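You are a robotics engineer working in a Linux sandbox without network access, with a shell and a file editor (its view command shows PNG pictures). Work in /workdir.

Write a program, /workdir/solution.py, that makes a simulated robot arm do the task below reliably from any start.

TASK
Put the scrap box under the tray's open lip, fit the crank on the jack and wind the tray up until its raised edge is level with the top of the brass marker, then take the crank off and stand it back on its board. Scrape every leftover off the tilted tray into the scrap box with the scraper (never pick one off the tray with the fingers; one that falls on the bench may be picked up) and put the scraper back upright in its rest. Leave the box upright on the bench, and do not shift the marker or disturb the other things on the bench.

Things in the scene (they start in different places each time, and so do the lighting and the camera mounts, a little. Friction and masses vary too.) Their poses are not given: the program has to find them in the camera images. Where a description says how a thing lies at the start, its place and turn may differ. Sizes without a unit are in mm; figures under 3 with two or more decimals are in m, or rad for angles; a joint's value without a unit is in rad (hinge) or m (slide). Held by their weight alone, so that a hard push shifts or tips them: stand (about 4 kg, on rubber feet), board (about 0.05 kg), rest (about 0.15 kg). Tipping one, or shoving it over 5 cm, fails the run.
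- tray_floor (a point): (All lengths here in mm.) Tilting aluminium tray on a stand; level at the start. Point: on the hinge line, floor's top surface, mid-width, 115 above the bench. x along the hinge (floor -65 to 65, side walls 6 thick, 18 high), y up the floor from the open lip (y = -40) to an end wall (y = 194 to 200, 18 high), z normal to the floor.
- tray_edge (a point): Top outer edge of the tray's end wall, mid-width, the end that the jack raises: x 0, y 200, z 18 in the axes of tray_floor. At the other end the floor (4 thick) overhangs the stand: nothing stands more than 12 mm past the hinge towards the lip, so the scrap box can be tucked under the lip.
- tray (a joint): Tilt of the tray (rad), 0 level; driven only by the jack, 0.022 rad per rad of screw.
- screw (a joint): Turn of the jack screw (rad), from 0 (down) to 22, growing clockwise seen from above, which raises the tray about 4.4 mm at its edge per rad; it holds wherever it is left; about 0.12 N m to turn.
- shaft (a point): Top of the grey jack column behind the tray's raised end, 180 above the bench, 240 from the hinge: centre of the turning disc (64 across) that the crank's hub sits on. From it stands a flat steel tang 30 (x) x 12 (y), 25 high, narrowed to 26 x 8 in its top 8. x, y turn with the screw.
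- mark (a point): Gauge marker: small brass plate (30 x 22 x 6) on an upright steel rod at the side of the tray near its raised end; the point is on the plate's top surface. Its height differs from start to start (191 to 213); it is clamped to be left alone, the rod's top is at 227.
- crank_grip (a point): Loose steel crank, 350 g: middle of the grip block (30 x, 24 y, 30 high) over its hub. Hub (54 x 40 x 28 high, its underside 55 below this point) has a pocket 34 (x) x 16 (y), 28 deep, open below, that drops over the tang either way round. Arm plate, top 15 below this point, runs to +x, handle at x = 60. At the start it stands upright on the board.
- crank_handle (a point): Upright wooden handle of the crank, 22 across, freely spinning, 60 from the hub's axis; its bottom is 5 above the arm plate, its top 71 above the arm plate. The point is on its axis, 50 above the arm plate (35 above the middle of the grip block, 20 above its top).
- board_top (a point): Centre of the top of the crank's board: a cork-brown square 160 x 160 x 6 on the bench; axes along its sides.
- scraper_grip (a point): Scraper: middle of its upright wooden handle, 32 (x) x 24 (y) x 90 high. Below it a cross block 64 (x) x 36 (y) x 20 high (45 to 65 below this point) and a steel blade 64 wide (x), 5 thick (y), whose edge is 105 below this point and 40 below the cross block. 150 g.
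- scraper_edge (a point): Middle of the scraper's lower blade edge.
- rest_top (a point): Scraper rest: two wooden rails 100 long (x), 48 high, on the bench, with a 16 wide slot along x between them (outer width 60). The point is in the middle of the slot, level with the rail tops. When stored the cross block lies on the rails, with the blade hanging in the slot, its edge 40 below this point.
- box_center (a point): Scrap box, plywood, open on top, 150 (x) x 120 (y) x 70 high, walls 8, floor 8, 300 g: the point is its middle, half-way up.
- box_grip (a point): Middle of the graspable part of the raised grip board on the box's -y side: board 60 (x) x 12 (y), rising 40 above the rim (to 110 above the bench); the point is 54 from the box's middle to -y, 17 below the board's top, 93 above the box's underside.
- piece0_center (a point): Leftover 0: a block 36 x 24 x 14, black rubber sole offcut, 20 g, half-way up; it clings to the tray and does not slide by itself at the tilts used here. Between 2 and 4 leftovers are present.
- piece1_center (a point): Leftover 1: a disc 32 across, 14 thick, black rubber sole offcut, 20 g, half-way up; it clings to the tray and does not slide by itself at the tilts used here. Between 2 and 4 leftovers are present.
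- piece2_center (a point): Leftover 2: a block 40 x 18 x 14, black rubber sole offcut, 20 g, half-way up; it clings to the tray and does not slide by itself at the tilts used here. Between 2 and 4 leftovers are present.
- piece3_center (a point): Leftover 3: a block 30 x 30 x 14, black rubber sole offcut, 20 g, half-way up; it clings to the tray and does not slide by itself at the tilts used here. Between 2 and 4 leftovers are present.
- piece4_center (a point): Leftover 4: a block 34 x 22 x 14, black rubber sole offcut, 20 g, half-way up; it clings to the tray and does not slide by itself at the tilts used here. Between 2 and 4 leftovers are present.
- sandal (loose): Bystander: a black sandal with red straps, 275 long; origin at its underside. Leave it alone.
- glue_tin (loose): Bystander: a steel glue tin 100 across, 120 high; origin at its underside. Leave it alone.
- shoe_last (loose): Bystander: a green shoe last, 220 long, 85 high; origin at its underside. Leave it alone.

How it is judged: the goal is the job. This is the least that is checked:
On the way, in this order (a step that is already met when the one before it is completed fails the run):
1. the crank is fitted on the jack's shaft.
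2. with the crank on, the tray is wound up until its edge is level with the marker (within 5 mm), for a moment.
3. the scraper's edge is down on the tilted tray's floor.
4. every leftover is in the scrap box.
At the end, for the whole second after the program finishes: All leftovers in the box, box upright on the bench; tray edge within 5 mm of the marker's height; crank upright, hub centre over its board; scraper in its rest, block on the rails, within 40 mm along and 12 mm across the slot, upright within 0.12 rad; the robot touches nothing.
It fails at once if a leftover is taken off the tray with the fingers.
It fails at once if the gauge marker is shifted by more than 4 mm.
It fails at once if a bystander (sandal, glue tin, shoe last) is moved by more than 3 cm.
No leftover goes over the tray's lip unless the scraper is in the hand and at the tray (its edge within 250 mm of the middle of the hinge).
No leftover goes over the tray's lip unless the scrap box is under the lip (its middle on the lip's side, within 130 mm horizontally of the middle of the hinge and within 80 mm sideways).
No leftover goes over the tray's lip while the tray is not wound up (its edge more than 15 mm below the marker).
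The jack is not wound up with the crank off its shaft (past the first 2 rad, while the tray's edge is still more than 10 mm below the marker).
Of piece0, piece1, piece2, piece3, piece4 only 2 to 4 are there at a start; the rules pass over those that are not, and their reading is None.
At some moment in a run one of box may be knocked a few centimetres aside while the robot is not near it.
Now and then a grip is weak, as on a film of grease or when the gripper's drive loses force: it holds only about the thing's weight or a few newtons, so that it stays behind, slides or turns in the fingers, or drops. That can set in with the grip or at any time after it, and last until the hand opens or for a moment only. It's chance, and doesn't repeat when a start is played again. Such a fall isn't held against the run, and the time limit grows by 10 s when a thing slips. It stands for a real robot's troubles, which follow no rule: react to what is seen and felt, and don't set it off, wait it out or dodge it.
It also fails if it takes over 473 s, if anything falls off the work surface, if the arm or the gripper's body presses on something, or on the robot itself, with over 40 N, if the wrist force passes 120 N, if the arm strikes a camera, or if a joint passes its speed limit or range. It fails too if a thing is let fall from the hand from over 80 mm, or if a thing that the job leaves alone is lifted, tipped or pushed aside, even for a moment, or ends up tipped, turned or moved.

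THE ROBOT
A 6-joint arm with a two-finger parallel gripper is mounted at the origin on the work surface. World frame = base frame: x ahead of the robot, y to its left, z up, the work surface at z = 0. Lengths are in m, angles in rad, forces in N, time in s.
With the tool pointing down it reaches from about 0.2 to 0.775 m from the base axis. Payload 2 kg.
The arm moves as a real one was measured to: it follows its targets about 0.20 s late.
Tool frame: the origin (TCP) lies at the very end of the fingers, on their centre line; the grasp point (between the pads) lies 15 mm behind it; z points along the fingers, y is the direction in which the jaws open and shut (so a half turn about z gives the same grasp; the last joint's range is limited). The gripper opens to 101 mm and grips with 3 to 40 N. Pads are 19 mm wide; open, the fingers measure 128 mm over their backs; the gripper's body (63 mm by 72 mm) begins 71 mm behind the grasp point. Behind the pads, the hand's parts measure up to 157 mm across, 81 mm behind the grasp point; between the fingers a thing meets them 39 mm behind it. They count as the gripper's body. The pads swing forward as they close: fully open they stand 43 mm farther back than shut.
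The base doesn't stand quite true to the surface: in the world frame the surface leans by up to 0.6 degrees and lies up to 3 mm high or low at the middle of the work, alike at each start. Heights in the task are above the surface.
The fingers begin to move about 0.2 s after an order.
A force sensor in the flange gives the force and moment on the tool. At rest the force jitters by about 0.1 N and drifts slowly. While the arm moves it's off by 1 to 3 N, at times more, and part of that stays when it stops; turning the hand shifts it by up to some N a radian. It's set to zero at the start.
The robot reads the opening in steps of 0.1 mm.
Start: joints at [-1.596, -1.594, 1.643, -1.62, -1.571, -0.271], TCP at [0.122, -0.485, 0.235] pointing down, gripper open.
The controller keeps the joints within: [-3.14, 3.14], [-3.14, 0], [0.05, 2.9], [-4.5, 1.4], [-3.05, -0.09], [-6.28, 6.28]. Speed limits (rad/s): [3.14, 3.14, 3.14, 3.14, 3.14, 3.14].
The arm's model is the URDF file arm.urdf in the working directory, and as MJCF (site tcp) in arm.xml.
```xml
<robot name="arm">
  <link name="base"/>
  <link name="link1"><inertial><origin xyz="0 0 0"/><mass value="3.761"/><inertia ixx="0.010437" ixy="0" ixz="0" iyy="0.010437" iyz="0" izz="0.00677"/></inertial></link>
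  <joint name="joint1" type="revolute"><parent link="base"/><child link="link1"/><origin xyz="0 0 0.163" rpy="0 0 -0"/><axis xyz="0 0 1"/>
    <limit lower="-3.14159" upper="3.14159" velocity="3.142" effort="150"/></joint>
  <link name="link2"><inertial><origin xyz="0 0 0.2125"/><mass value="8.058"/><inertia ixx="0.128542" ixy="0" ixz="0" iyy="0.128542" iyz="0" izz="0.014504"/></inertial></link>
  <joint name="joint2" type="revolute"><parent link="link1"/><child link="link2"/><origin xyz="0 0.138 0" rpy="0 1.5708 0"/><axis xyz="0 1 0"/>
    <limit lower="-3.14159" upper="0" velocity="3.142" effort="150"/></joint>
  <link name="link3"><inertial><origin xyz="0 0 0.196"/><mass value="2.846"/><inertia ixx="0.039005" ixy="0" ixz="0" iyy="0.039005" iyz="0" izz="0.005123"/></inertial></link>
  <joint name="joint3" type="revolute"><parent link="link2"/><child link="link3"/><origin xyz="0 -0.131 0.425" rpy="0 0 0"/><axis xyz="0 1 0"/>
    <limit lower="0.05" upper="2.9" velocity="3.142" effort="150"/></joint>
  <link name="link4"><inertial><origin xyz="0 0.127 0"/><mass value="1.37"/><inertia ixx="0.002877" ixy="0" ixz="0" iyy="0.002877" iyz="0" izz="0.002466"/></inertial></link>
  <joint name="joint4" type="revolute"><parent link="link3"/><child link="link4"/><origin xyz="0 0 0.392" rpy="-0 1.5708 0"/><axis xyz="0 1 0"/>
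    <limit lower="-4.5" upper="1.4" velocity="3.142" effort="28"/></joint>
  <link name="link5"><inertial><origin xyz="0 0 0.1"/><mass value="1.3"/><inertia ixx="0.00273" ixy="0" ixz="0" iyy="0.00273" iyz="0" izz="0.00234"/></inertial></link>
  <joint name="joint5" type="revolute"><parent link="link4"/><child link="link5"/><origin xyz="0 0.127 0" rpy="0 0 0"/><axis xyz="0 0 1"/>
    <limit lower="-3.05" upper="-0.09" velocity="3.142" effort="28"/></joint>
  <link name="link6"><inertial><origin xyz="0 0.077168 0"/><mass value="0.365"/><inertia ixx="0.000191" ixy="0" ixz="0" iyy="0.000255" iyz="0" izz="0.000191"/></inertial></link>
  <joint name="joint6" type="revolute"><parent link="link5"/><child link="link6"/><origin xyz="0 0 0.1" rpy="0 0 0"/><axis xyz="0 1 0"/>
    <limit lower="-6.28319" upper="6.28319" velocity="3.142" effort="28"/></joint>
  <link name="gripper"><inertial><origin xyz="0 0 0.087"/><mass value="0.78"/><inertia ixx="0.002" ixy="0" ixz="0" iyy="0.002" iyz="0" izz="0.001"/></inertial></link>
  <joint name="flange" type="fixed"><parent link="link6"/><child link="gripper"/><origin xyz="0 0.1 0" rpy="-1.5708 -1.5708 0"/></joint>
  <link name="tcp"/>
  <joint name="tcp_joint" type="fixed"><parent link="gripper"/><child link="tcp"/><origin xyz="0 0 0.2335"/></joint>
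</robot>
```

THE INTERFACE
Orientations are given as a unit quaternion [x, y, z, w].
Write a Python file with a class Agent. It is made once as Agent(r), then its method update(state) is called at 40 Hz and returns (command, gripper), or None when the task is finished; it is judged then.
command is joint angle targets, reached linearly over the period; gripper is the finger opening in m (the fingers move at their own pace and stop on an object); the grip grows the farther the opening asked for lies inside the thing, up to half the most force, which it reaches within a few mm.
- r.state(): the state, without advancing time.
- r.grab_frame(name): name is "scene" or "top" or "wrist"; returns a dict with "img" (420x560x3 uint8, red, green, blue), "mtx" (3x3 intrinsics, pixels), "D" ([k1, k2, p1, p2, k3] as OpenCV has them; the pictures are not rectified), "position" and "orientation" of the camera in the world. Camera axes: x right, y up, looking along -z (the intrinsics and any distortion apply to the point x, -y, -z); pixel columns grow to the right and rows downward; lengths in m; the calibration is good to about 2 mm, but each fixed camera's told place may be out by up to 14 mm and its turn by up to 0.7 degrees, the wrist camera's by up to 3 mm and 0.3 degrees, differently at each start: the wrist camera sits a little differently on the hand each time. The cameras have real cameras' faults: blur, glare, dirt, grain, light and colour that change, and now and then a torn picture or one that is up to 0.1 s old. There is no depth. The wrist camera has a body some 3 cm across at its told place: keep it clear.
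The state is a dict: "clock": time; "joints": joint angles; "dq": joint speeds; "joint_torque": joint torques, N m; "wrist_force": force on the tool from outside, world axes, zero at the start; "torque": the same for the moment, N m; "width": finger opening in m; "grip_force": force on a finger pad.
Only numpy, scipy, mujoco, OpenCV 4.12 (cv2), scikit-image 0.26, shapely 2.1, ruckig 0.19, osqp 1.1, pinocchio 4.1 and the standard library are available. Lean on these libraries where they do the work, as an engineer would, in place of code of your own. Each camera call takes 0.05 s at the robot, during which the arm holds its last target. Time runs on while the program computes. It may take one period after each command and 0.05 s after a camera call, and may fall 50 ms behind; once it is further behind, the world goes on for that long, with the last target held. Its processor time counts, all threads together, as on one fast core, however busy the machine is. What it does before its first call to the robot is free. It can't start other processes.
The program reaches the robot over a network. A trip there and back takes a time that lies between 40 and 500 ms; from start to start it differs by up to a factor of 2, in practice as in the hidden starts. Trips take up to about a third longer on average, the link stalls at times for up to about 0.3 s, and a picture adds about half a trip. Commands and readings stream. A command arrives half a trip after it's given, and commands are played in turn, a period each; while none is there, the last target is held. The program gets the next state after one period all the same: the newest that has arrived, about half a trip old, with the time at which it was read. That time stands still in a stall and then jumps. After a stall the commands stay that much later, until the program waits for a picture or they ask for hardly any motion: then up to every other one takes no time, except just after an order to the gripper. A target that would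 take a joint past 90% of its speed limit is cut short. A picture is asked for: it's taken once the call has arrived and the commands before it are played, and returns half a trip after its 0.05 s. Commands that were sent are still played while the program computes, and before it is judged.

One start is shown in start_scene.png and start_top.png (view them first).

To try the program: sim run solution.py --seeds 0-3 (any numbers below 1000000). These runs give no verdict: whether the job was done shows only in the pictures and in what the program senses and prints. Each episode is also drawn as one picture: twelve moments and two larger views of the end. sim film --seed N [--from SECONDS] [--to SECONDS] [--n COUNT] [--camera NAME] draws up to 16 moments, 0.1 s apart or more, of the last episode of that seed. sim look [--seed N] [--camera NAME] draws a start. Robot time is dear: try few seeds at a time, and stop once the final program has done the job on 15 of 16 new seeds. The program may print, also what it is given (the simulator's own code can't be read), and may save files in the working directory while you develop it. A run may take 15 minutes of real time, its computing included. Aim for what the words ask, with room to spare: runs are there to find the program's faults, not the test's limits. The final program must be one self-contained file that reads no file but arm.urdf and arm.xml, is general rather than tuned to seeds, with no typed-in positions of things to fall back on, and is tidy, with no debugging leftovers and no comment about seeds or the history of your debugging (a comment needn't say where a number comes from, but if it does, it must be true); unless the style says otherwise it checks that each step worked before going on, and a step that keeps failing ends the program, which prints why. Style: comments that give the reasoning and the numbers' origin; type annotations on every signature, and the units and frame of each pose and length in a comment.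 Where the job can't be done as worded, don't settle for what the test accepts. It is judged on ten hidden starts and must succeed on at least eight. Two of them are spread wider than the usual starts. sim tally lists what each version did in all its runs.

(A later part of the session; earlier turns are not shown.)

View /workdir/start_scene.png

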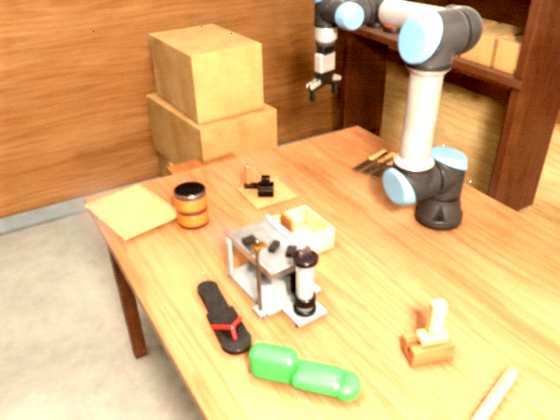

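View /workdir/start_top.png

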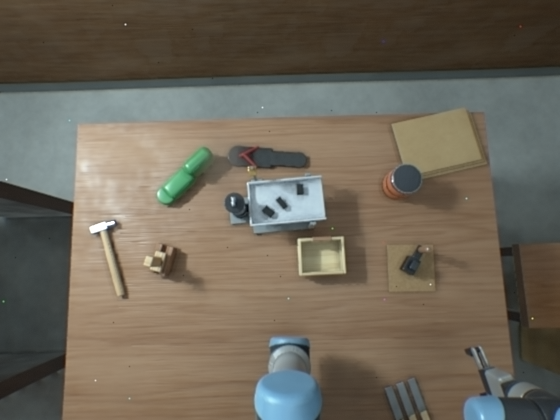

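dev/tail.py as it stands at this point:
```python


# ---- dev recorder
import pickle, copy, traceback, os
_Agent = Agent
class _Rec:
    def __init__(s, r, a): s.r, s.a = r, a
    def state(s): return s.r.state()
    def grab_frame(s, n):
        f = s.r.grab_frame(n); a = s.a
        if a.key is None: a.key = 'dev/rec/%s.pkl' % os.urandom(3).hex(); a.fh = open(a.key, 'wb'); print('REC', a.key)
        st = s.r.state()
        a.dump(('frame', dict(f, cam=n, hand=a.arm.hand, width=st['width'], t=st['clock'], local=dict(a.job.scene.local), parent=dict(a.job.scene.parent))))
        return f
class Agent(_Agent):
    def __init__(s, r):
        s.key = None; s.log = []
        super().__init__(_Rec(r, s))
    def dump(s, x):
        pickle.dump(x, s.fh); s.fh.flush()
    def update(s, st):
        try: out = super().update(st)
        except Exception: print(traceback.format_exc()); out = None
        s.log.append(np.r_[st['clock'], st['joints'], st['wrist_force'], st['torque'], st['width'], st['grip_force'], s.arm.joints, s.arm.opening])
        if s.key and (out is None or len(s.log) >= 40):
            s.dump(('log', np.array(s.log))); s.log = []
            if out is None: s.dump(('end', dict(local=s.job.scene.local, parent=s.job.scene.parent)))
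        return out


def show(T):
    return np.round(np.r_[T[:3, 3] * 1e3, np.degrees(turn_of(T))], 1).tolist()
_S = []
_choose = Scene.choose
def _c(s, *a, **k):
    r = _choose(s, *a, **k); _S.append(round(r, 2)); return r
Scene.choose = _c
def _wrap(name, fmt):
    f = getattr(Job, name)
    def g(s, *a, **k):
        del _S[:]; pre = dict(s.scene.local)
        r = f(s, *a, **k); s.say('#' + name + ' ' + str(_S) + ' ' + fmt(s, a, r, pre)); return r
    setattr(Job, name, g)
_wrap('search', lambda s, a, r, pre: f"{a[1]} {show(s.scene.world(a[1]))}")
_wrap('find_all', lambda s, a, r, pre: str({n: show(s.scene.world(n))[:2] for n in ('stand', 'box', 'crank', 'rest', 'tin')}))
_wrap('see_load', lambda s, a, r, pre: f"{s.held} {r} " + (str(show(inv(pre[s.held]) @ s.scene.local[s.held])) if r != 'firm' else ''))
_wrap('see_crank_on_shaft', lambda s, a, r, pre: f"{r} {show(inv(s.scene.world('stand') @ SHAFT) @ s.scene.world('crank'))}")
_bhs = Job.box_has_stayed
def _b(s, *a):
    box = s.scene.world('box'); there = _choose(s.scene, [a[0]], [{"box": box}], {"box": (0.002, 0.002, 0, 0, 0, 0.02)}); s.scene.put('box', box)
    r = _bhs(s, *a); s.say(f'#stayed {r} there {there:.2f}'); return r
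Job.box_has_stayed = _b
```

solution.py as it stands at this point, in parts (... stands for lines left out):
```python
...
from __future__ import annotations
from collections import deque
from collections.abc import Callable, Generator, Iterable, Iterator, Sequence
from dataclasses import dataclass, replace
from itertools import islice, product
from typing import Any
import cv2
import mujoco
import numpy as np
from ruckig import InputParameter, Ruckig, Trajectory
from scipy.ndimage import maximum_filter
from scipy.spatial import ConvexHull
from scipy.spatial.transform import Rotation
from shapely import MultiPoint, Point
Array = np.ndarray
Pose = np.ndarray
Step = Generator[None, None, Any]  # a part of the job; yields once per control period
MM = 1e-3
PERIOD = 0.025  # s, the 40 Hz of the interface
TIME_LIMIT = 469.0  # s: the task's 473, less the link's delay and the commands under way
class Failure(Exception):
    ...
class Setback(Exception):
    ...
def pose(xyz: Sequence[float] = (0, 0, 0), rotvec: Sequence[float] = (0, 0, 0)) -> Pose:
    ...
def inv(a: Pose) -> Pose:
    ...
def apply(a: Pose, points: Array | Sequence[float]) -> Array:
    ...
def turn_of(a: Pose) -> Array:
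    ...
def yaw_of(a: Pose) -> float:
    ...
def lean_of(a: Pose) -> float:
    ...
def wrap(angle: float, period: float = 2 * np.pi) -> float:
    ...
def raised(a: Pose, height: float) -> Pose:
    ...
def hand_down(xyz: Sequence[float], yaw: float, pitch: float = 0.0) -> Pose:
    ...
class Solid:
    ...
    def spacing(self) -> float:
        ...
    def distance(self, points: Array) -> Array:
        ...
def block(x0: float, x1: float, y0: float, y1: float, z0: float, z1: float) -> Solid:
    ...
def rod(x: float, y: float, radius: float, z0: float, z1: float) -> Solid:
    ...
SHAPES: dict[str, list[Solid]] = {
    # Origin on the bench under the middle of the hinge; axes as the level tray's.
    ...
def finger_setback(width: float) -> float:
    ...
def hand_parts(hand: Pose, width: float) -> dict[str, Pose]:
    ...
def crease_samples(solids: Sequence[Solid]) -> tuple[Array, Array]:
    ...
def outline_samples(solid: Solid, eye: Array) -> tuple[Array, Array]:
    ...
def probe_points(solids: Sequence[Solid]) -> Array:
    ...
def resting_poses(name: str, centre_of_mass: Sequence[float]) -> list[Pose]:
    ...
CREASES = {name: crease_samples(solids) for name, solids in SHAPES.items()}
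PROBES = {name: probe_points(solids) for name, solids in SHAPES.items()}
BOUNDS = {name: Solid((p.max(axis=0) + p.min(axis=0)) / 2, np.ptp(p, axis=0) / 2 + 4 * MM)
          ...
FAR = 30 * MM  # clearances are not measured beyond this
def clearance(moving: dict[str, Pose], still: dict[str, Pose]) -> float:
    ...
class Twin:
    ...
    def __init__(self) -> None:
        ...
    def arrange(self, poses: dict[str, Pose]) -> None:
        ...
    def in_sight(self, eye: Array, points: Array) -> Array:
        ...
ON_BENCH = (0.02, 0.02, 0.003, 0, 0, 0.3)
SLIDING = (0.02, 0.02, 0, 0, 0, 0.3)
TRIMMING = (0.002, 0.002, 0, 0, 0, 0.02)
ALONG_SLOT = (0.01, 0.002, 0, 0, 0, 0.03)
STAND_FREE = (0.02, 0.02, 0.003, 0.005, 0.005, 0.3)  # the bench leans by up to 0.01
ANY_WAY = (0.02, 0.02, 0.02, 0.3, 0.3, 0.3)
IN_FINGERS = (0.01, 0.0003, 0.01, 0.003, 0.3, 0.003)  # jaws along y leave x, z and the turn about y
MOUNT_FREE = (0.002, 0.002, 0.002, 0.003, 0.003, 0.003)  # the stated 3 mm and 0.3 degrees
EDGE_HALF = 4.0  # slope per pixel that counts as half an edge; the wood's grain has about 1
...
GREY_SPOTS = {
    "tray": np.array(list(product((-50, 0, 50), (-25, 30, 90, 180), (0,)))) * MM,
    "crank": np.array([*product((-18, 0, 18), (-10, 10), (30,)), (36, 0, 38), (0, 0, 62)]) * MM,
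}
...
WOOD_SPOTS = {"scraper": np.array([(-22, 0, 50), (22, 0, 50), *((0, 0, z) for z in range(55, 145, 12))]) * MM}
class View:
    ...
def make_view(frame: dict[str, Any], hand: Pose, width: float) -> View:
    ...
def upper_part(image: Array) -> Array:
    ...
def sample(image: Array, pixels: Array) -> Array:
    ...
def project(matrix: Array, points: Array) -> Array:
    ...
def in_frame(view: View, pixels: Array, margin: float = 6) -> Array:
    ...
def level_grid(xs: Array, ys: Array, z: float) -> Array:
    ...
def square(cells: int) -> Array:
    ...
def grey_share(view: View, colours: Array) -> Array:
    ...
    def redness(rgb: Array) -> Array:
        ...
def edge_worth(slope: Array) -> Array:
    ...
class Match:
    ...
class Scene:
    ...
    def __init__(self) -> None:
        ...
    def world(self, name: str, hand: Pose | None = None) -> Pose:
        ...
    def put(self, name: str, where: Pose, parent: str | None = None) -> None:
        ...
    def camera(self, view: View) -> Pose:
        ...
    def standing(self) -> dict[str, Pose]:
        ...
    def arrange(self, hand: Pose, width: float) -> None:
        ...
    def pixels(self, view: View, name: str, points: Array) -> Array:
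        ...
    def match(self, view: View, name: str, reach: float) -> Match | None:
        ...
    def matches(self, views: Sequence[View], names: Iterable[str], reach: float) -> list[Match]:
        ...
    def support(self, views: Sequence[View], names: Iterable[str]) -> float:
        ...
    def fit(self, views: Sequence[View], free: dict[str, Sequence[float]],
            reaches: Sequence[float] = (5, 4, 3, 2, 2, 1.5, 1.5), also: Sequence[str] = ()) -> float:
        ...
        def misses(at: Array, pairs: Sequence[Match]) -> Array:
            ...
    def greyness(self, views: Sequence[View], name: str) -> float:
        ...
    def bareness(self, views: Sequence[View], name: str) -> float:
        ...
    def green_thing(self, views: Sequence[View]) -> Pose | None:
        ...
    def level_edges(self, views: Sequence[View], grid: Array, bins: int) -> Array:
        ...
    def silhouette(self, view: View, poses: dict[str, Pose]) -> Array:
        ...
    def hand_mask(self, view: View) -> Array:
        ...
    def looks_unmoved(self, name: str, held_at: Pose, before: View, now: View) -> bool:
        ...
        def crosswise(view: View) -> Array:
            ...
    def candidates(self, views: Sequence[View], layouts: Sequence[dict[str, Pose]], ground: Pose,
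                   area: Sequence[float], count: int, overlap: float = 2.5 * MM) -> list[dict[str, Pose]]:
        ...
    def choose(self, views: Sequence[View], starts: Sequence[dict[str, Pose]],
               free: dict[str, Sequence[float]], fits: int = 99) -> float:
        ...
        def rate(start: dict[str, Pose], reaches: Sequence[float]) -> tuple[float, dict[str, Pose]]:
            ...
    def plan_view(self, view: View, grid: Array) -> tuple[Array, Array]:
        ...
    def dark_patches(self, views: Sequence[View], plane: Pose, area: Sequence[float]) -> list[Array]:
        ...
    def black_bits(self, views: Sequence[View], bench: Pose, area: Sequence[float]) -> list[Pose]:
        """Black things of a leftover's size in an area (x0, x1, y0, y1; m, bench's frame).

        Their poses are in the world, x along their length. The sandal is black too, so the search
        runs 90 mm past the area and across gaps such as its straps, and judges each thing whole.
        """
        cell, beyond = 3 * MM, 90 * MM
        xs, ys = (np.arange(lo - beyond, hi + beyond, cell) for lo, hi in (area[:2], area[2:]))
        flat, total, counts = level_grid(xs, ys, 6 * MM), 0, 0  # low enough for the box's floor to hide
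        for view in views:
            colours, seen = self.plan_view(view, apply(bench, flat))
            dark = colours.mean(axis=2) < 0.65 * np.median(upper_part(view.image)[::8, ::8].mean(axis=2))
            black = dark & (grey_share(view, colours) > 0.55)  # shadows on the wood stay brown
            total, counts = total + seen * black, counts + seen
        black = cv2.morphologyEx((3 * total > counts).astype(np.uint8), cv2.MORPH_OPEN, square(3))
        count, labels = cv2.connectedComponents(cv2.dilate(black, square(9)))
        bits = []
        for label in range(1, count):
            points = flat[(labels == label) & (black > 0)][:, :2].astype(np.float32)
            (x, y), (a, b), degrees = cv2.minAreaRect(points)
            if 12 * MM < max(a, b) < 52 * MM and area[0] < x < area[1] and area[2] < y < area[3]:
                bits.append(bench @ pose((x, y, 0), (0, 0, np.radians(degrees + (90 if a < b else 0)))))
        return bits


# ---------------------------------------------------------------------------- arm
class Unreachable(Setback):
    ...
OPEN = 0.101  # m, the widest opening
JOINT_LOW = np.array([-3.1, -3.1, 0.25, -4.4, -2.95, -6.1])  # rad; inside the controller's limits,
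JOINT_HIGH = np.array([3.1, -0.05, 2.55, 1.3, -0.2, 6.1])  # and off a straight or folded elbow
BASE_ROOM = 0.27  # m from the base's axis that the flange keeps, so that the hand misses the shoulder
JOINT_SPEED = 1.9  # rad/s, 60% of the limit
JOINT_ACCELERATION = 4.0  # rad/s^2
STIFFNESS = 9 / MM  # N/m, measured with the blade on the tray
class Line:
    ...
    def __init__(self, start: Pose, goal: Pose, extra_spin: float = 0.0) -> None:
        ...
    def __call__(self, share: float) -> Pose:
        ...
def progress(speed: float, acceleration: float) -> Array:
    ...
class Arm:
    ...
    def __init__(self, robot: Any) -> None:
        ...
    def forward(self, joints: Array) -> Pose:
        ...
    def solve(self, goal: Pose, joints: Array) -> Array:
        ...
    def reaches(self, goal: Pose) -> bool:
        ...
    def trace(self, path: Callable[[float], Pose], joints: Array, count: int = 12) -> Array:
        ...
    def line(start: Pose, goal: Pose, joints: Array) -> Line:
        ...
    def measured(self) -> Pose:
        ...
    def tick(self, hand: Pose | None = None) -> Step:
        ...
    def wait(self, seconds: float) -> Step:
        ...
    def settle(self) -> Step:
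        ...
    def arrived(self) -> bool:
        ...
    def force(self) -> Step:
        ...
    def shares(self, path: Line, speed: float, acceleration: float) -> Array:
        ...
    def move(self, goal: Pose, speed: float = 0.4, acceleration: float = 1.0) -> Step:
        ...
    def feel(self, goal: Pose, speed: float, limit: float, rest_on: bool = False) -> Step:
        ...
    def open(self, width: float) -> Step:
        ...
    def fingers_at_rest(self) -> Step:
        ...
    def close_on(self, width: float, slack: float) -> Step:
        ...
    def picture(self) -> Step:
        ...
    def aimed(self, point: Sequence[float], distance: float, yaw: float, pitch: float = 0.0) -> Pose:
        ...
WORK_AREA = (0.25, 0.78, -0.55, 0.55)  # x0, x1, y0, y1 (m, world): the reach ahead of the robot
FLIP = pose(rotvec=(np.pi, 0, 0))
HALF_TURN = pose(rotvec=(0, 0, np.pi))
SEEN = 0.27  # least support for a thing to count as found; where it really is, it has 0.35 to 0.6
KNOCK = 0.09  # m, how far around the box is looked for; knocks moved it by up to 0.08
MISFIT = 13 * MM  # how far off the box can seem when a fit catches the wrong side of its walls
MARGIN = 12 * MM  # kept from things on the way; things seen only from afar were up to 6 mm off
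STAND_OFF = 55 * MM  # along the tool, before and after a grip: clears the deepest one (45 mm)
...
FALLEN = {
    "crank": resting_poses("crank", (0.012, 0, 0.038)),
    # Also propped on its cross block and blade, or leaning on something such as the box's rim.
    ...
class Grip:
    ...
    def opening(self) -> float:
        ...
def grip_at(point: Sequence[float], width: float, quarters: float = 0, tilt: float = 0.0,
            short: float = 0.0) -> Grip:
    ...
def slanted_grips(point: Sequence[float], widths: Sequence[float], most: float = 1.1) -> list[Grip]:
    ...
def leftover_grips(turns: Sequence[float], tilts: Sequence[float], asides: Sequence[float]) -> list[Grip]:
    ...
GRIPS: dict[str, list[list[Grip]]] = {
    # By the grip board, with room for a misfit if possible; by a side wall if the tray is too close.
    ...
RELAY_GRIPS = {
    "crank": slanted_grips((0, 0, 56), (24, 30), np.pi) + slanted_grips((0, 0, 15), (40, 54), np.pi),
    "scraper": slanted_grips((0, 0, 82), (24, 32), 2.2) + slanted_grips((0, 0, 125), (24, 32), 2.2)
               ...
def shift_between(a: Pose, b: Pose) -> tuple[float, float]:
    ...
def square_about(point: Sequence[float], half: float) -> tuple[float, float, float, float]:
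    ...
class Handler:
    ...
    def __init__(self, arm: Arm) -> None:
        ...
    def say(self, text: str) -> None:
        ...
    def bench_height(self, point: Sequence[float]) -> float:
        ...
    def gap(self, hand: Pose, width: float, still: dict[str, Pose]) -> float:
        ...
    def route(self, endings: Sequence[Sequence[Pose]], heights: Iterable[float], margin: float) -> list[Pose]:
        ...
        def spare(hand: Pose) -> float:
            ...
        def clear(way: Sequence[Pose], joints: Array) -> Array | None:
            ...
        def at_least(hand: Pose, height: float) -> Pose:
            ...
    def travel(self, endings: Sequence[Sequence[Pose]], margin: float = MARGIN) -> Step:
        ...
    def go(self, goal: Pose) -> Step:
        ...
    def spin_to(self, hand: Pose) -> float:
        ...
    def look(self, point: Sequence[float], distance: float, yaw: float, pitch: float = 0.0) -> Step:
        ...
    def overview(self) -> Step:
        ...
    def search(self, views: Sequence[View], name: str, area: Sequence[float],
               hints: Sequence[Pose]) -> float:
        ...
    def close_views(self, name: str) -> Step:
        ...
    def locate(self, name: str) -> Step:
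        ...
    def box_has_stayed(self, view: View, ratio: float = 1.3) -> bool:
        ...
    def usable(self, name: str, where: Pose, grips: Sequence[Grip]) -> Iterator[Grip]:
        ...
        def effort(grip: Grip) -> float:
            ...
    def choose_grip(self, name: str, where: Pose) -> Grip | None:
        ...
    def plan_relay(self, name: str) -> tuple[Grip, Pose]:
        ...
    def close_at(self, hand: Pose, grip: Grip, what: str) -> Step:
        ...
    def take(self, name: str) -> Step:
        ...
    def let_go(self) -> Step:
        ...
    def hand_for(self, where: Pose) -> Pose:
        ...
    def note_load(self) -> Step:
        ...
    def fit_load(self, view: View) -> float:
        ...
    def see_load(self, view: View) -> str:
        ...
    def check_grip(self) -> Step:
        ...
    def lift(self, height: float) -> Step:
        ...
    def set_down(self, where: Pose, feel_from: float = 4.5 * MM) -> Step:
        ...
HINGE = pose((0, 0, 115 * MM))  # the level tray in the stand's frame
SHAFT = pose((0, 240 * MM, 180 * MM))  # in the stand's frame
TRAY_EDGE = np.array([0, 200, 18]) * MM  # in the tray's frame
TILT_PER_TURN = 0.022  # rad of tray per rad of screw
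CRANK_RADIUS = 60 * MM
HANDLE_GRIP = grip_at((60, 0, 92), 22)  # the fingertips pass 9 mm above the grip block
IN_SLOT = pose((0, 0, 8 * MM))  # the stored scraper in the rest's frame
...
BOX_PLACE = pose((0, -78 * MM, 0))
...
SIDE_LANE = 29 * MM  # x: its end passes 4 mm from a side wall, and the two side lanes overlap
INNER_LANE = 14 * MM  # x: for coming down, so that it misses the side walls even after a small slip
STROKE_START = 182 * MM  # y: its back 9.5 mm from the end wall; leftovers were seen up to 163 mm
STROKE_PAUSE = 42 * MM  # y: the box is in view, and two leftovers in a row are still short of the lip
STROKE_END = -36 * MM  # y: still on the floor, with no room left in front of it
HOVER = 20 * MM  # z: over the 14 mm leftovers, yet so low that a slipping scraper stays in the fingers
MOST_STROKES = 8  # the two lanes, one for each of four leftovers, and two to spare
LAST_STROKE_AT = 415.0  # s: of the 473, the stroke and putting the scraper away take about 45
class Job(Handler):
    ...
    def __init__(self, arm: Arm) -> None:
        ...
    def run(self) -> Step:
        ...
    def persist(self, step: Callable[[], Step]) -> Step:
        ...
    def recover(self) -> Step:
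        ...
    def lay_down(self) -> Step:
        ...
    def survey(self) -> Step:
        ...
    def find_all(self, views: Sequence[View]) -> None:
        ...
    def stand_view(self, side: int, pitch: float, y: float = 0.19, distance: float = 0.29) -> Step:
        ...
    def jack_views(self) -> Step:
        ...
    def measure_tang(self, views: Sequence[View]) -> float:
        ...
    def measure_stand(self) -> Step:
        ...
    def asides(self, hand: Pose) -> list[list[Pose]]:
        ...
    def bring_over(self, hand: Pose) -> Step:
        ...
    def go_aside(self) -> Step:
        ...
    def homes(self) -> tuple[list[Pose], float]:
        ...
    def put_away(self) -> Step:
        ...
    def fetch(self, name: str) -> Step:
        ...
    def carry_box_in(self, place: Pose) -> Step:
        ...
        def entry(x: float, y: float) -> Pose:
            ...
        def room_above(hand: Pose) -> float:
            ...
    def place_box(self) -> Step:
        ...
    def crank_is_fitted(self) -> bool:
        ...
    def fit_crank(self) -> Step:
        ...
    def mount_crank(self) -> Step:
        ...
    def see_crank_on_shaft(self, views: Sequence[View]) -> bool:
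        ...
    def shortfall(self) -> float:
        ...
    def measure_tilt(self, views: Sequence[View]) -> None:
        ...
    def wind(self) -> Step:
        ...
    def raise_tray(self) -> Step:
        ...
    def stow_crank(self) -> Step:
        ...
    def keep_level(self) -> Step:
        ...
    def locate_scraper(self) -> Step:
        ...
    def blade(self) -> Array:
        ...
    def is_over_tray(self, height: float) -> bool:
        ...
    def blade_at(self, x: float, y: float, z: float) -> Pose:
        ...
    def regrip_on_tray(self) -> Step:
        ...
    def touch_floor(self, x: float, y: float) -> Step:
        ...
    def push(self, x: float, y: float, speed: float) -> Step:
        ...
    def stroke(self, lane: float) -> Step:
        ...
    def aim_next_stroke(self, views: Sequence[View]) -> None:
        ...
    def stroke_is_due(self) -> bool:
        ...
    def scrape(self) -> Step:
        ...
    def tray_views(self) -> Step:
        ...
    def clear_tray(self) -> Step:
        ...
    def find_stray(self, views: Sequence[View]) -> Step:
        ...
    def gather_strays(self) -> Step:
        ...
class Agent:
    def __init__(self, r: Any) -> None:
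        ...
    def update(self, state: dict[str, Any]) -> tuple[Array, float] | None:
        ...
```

Call bash:
```json
{"restart": true}
```

```bash
cd /workdir; md5sum solution.py; grep -c carry_box_in solution.py; pgrep -af "fuzz|sim run"; cut -c1-250 /tmp/f[0-3] 2>/dev/null | head -30
python - <<'E'
import hashlib
s=open('dev/short.py').read(); i=s.index('# ---- dev recorder')
for k in range(6):
    t=s[:i-k]
    if hashlib.md5(t.encode()).hexdigest()=='548fac10840ec7983c7b7135c7ea6884': open('dev/tested.py','w').write(t); print('recovered the tested version')
E
timeout 20 sim tally | tail -8
```

```text
595feebb825a1c685dfae64dd108386e  solution.py
2
0 FAIL the tray would not come clean, or the scraper would not stay in its rest ['stow crank: done'] ['the box seems to have been knocked out of place', 'the box seems to have been knocked out of place', 'the box seems to have been knocked out of pla
1 FAIL the tray would not come clean, or the scraper would not stay in its rest ['stow crank: done'] ['the box seems to have been knocked out of place', 'the box seems to have been knocked out of place', 'the box seems to have been knocked out of pla
2 FAIL the tray would not come clean, or the scraper would not stay in its rest ['stow crank: done'] ['the box seems to have been knocked out of place', 'the box seems to have been knocked out of place', 'the box seems to have been knocked out of pla
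3 FAIL the tray would not come clean, or the scraper would not stay in its rest ['stow crank: done'] ['the box seems to have been knocked out of place', 'the box seems to have been knocked out of place', 'the box seems to have been knocked out of pla
4 FAIL the tray would not come clean, or the scraper would not stay in its rest ['stow crank: done'] ['the box seems to have been knocked out of place', 'the box seems to have been knocked out of place', 'the box seems to have been knocked out of pla
5 FAIL the tray would not come clean, or the scraper would not stay in its rest ['stow crank: done'] ['the box seems to have been knocked out of place', 'the box seems to have been knocked out of place', 'the box seems to have been knocked out of pla
6 FAIL the tray would not come clean, or the scraper would not stay in its rest ['stow crank: done'] ['the box seems to have been knocked out of place', 'the box seems to have been knocked out of place', 'the box seems to have been knocked out of pla
7 FAIL the tray would not come clean, or the scraper would not stay in its rest ['stow crank: done'] ['the box seems to have been knocked out of place', 'the box seems to have been knocked out of place', 'the box seems to have been knocked out of pla
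8 FAIL the tray would not come clean, or the scraper would not stay in its rest ['stow crank: done'] ['the box seems to have been knocked out of place', 'the box seems to have been knocked out of place', 'the box seems to have been knocked out of pla
9 FAIL the tray would not come clean, or the scraper would not stay in its rest ['stow crank: done'] ['the box seems to have been knocked out of place', 'the box seems to have been knocked out of place', 'the box seems to have been knocked out of pla
10 FAIL the tray would not come clean, or the scraper would not stay in its rest ['stow crank: done'] ['the box seems to have been knocked out of place', 'the box seems to have been knocked out of place', 'the box seems to have been knocked out of pl
11 FAIL the tray would not come clean, or the scraper would not stay in its rest ['stow crank: done'] ['the box seems to have been knocked out of place', 'the box seems to have been knocked out of place', 'the box seems to have been knocked out of pl
12 FAIL the tray would not come clean, or the scraper would not stay in its rest ['stow crank: done'] ['the box seems to have been knocked out of place', 'the box seems to have been knocked out of place', 'the box seems to have been knocked out of pl
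13 FAIL the tray would not come clean, or the scraper would not stay in its rest ['stow crank: done'] ['the box seems to have been knocked out of place', 'the box seems to have been knocked out of place', 'the box seems to have been knocked out of pl
14 FAIL the tray would not come clean, or the scraper would not stay in its rest ['stow crank: done'] ['the box seems to have been knocked out of place', 'the box seems to have been knocked out of place', 'the box seems to have been knocked out of pl
15 FAIL the tray would not come clean, or the scraper would not stay in its rest ['stow crank: done'] ['the box seems to have been knocked out of place', 'the box seems to have been knocked out of place', 'the box seems to have been knocked out of pl
16 FAIL the tray would not come clean, or the scraper would not stay in its rest ['stow crank: done'] ['the box seems to have been knocked out of place', 'the box seems to have been knocked out of place', 'the box seems to have been knocked out of pl
17 FAIL the tray would not come clean, or the scraper would not stay in its rest ['stow crank: done'] ['the box seems to have been knocked out of place', 'the box seems to have been knocked out of place', 'the box seems to have been knocked out of pl
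18 FAIL the tray would not come clean, or the scraper would not stay in its rest ['stow crank: done'] ['the box seems to have been knocked out of place', 'the box seems to have been knocked out of place', 'the box seems to have been knocked out of pl
19 FAIL the tray would not come clean, or the scraper would not stay in its rest ['stow crank: done'] ['the box seems to have been knocked out of place', 'the box seems to have been knocked out of place', 'the box seems to have been knocked out of pl
20 FAIL the tray would not come clean, or the scraper would not stay in its rest ['stow crank: done'] ['the box seems to have been knocked out of place', 'the box seems to have been knocked out of place', 'the box seems to have been knocked out of pl
21 FAIL the tray would not come clean, or the scraper would not stay in its rest ['stow crank: done'] ['the box seems to have been knocked out of place', 'the box seems to have been knocked out of place', 'the box seems to have been knocked out of pl
22 FAIL the tray would not come clean, or the scraper would not stay in its rest ['stow crank: done'] ['the box seems to have been knocked out of place', 'the box seems to have been knocked out of place', 'the box seems to have been knocked out of pl
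23 FAIL the tray would not come clean, or the scraper would not stay in its rest ['stow crank: done'] ['the box seems to have been knocked out of place', 'the box seems to have been knocked out of place', 'the box seems to have been knocked out of pl
24 FAIL the tray would not come clean, or the scraper would not stay in its rest ['stow crank: done'] ['the box seems to have been knocked out of place', 'the box seems to have been knocked out of place', 'the box seems to have been knocked out of pl
25 FAIL the tray would not come clean, or the scraper would not stay in its rest ['stow crank: done'] ['the box seems to have been knocked out of place', 'the box seems to have been knocked out of place', 'the box seems to have been knocked out of pl
26 FAIL the tray would not come clean, or the scraper would not stay in its rest ['stow crank: done'] ['the box seems to have been knocked out of place', 'the box seems to have been knocked out of place', 'the box seems to have been knocked out of pl
27 FAIL the tray would not come clean, or the scraper would not stay in its rest ['stow crank: done'] ['the box seems to have been knocked out of place', 'the box seems to have been knocked out of place', 'the box seems to have been knocked out of pl
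28 FAIL the tray would not come clean, or the scraper would not stay in its rest ['stow crank: done'] ['the box seems to have been knocked out of place', 'the box seems to have been knocked out of place', 'the box seems to have been knocked out of pl
29 FAIL the tray would not come clean, or the scraper would not stay in its rest ['stow crank: done'] ['the box seems to have been knocked out of place', 'the box seems to have been knocked out of place', 'the box seems to have been knocked out of pl
recovered the tested version
version 27, solution.py: 3 runs, on seeds 100-102; peak wrist force 51 N, highest fall 72 mm, largest shift of a thing to be left alone 0 mm
version 28, dev/stray.py: 1 runs, on seeds 25; peak wrist force 28 N, highest fall 63 mm, largest shift of a thing to be left alone 0 mm
version 29, dev/short.py: 1 runs, on seeds 100; peak wrist force 37 N, highest fall 55 mm, largest shift of a thing to be left alone 0 mm
version 30, dev/run.py: 3 runs, on seeds 103-105; peak wrist force 28 N, highest fall 70 mm, largest shift of a thing to be left alone 0 mm
version 31, dev/press_a.py: 1 runs, on seeds 100; peak wrist force 39 N, highest fall 55 mm, largest shift of a thing to be left alone 0 mm
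version 32, solution.py: 4 runs, on seeds 110-113; peak wrist force 28 N, highest fall 68 mm, largest shift of a thing to be left alone 0 mm
version 33, dev/short.py: 1 runs, on seeds 111; peak wrist force 11 N, highest fall 0 mm, largest shift of a thing to be left alone 0 mm
The program as it stands hasn't run.
```

```bash
cd /workdir && cp solution.py dev/untested_planner.py && python - <<'E'
import ast
s=open('dev/tested.py').read()
t=s.replace("        return bits\n# ---","        return bits\n\n\n# ---")
assert ast.dump(ast.parse(s))==ast.dump(ast.parse(t))
open('solution.py','w').write(t)
E
grep -n -i "seed\|debug\|pickle\|open(\"\|print(" solution.py
for s in 114 115 116 117; do timeout 540 sim run solution.py --seeds $s > dev/log_$s.txt 2>&1 & done; wait
cat dev/log_11[4-7].txt | grep -v ": done$\|printed\|^1 run"; grep -c "gather strays: done" dev/log_11[4-7].txt
python - <<'E'
import cv2,glob,numpy as np
o=[]
for s in (110,112,113,114,115,116,117):
    f=sorted(glob.glob(f'pics/film_*_{s}.png'))
    if f:
        I=cv2.resize(cv2.imread(f[-1])[675:],None,fx=.8,fy=.8); cv2.putText(I,str(s),(10,50),0,1,(255,0,0),2); o.append(I)
if len(o)%2: o.append(o[0]*0)
cv2.imwrite('dev/m.png',np.vstack([np.hstack(o[i:i+2]) for i in range(0,len(o),2)]))
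E
timeout 20 sim tally | tail -2
```

View /workdir/dev/m.png

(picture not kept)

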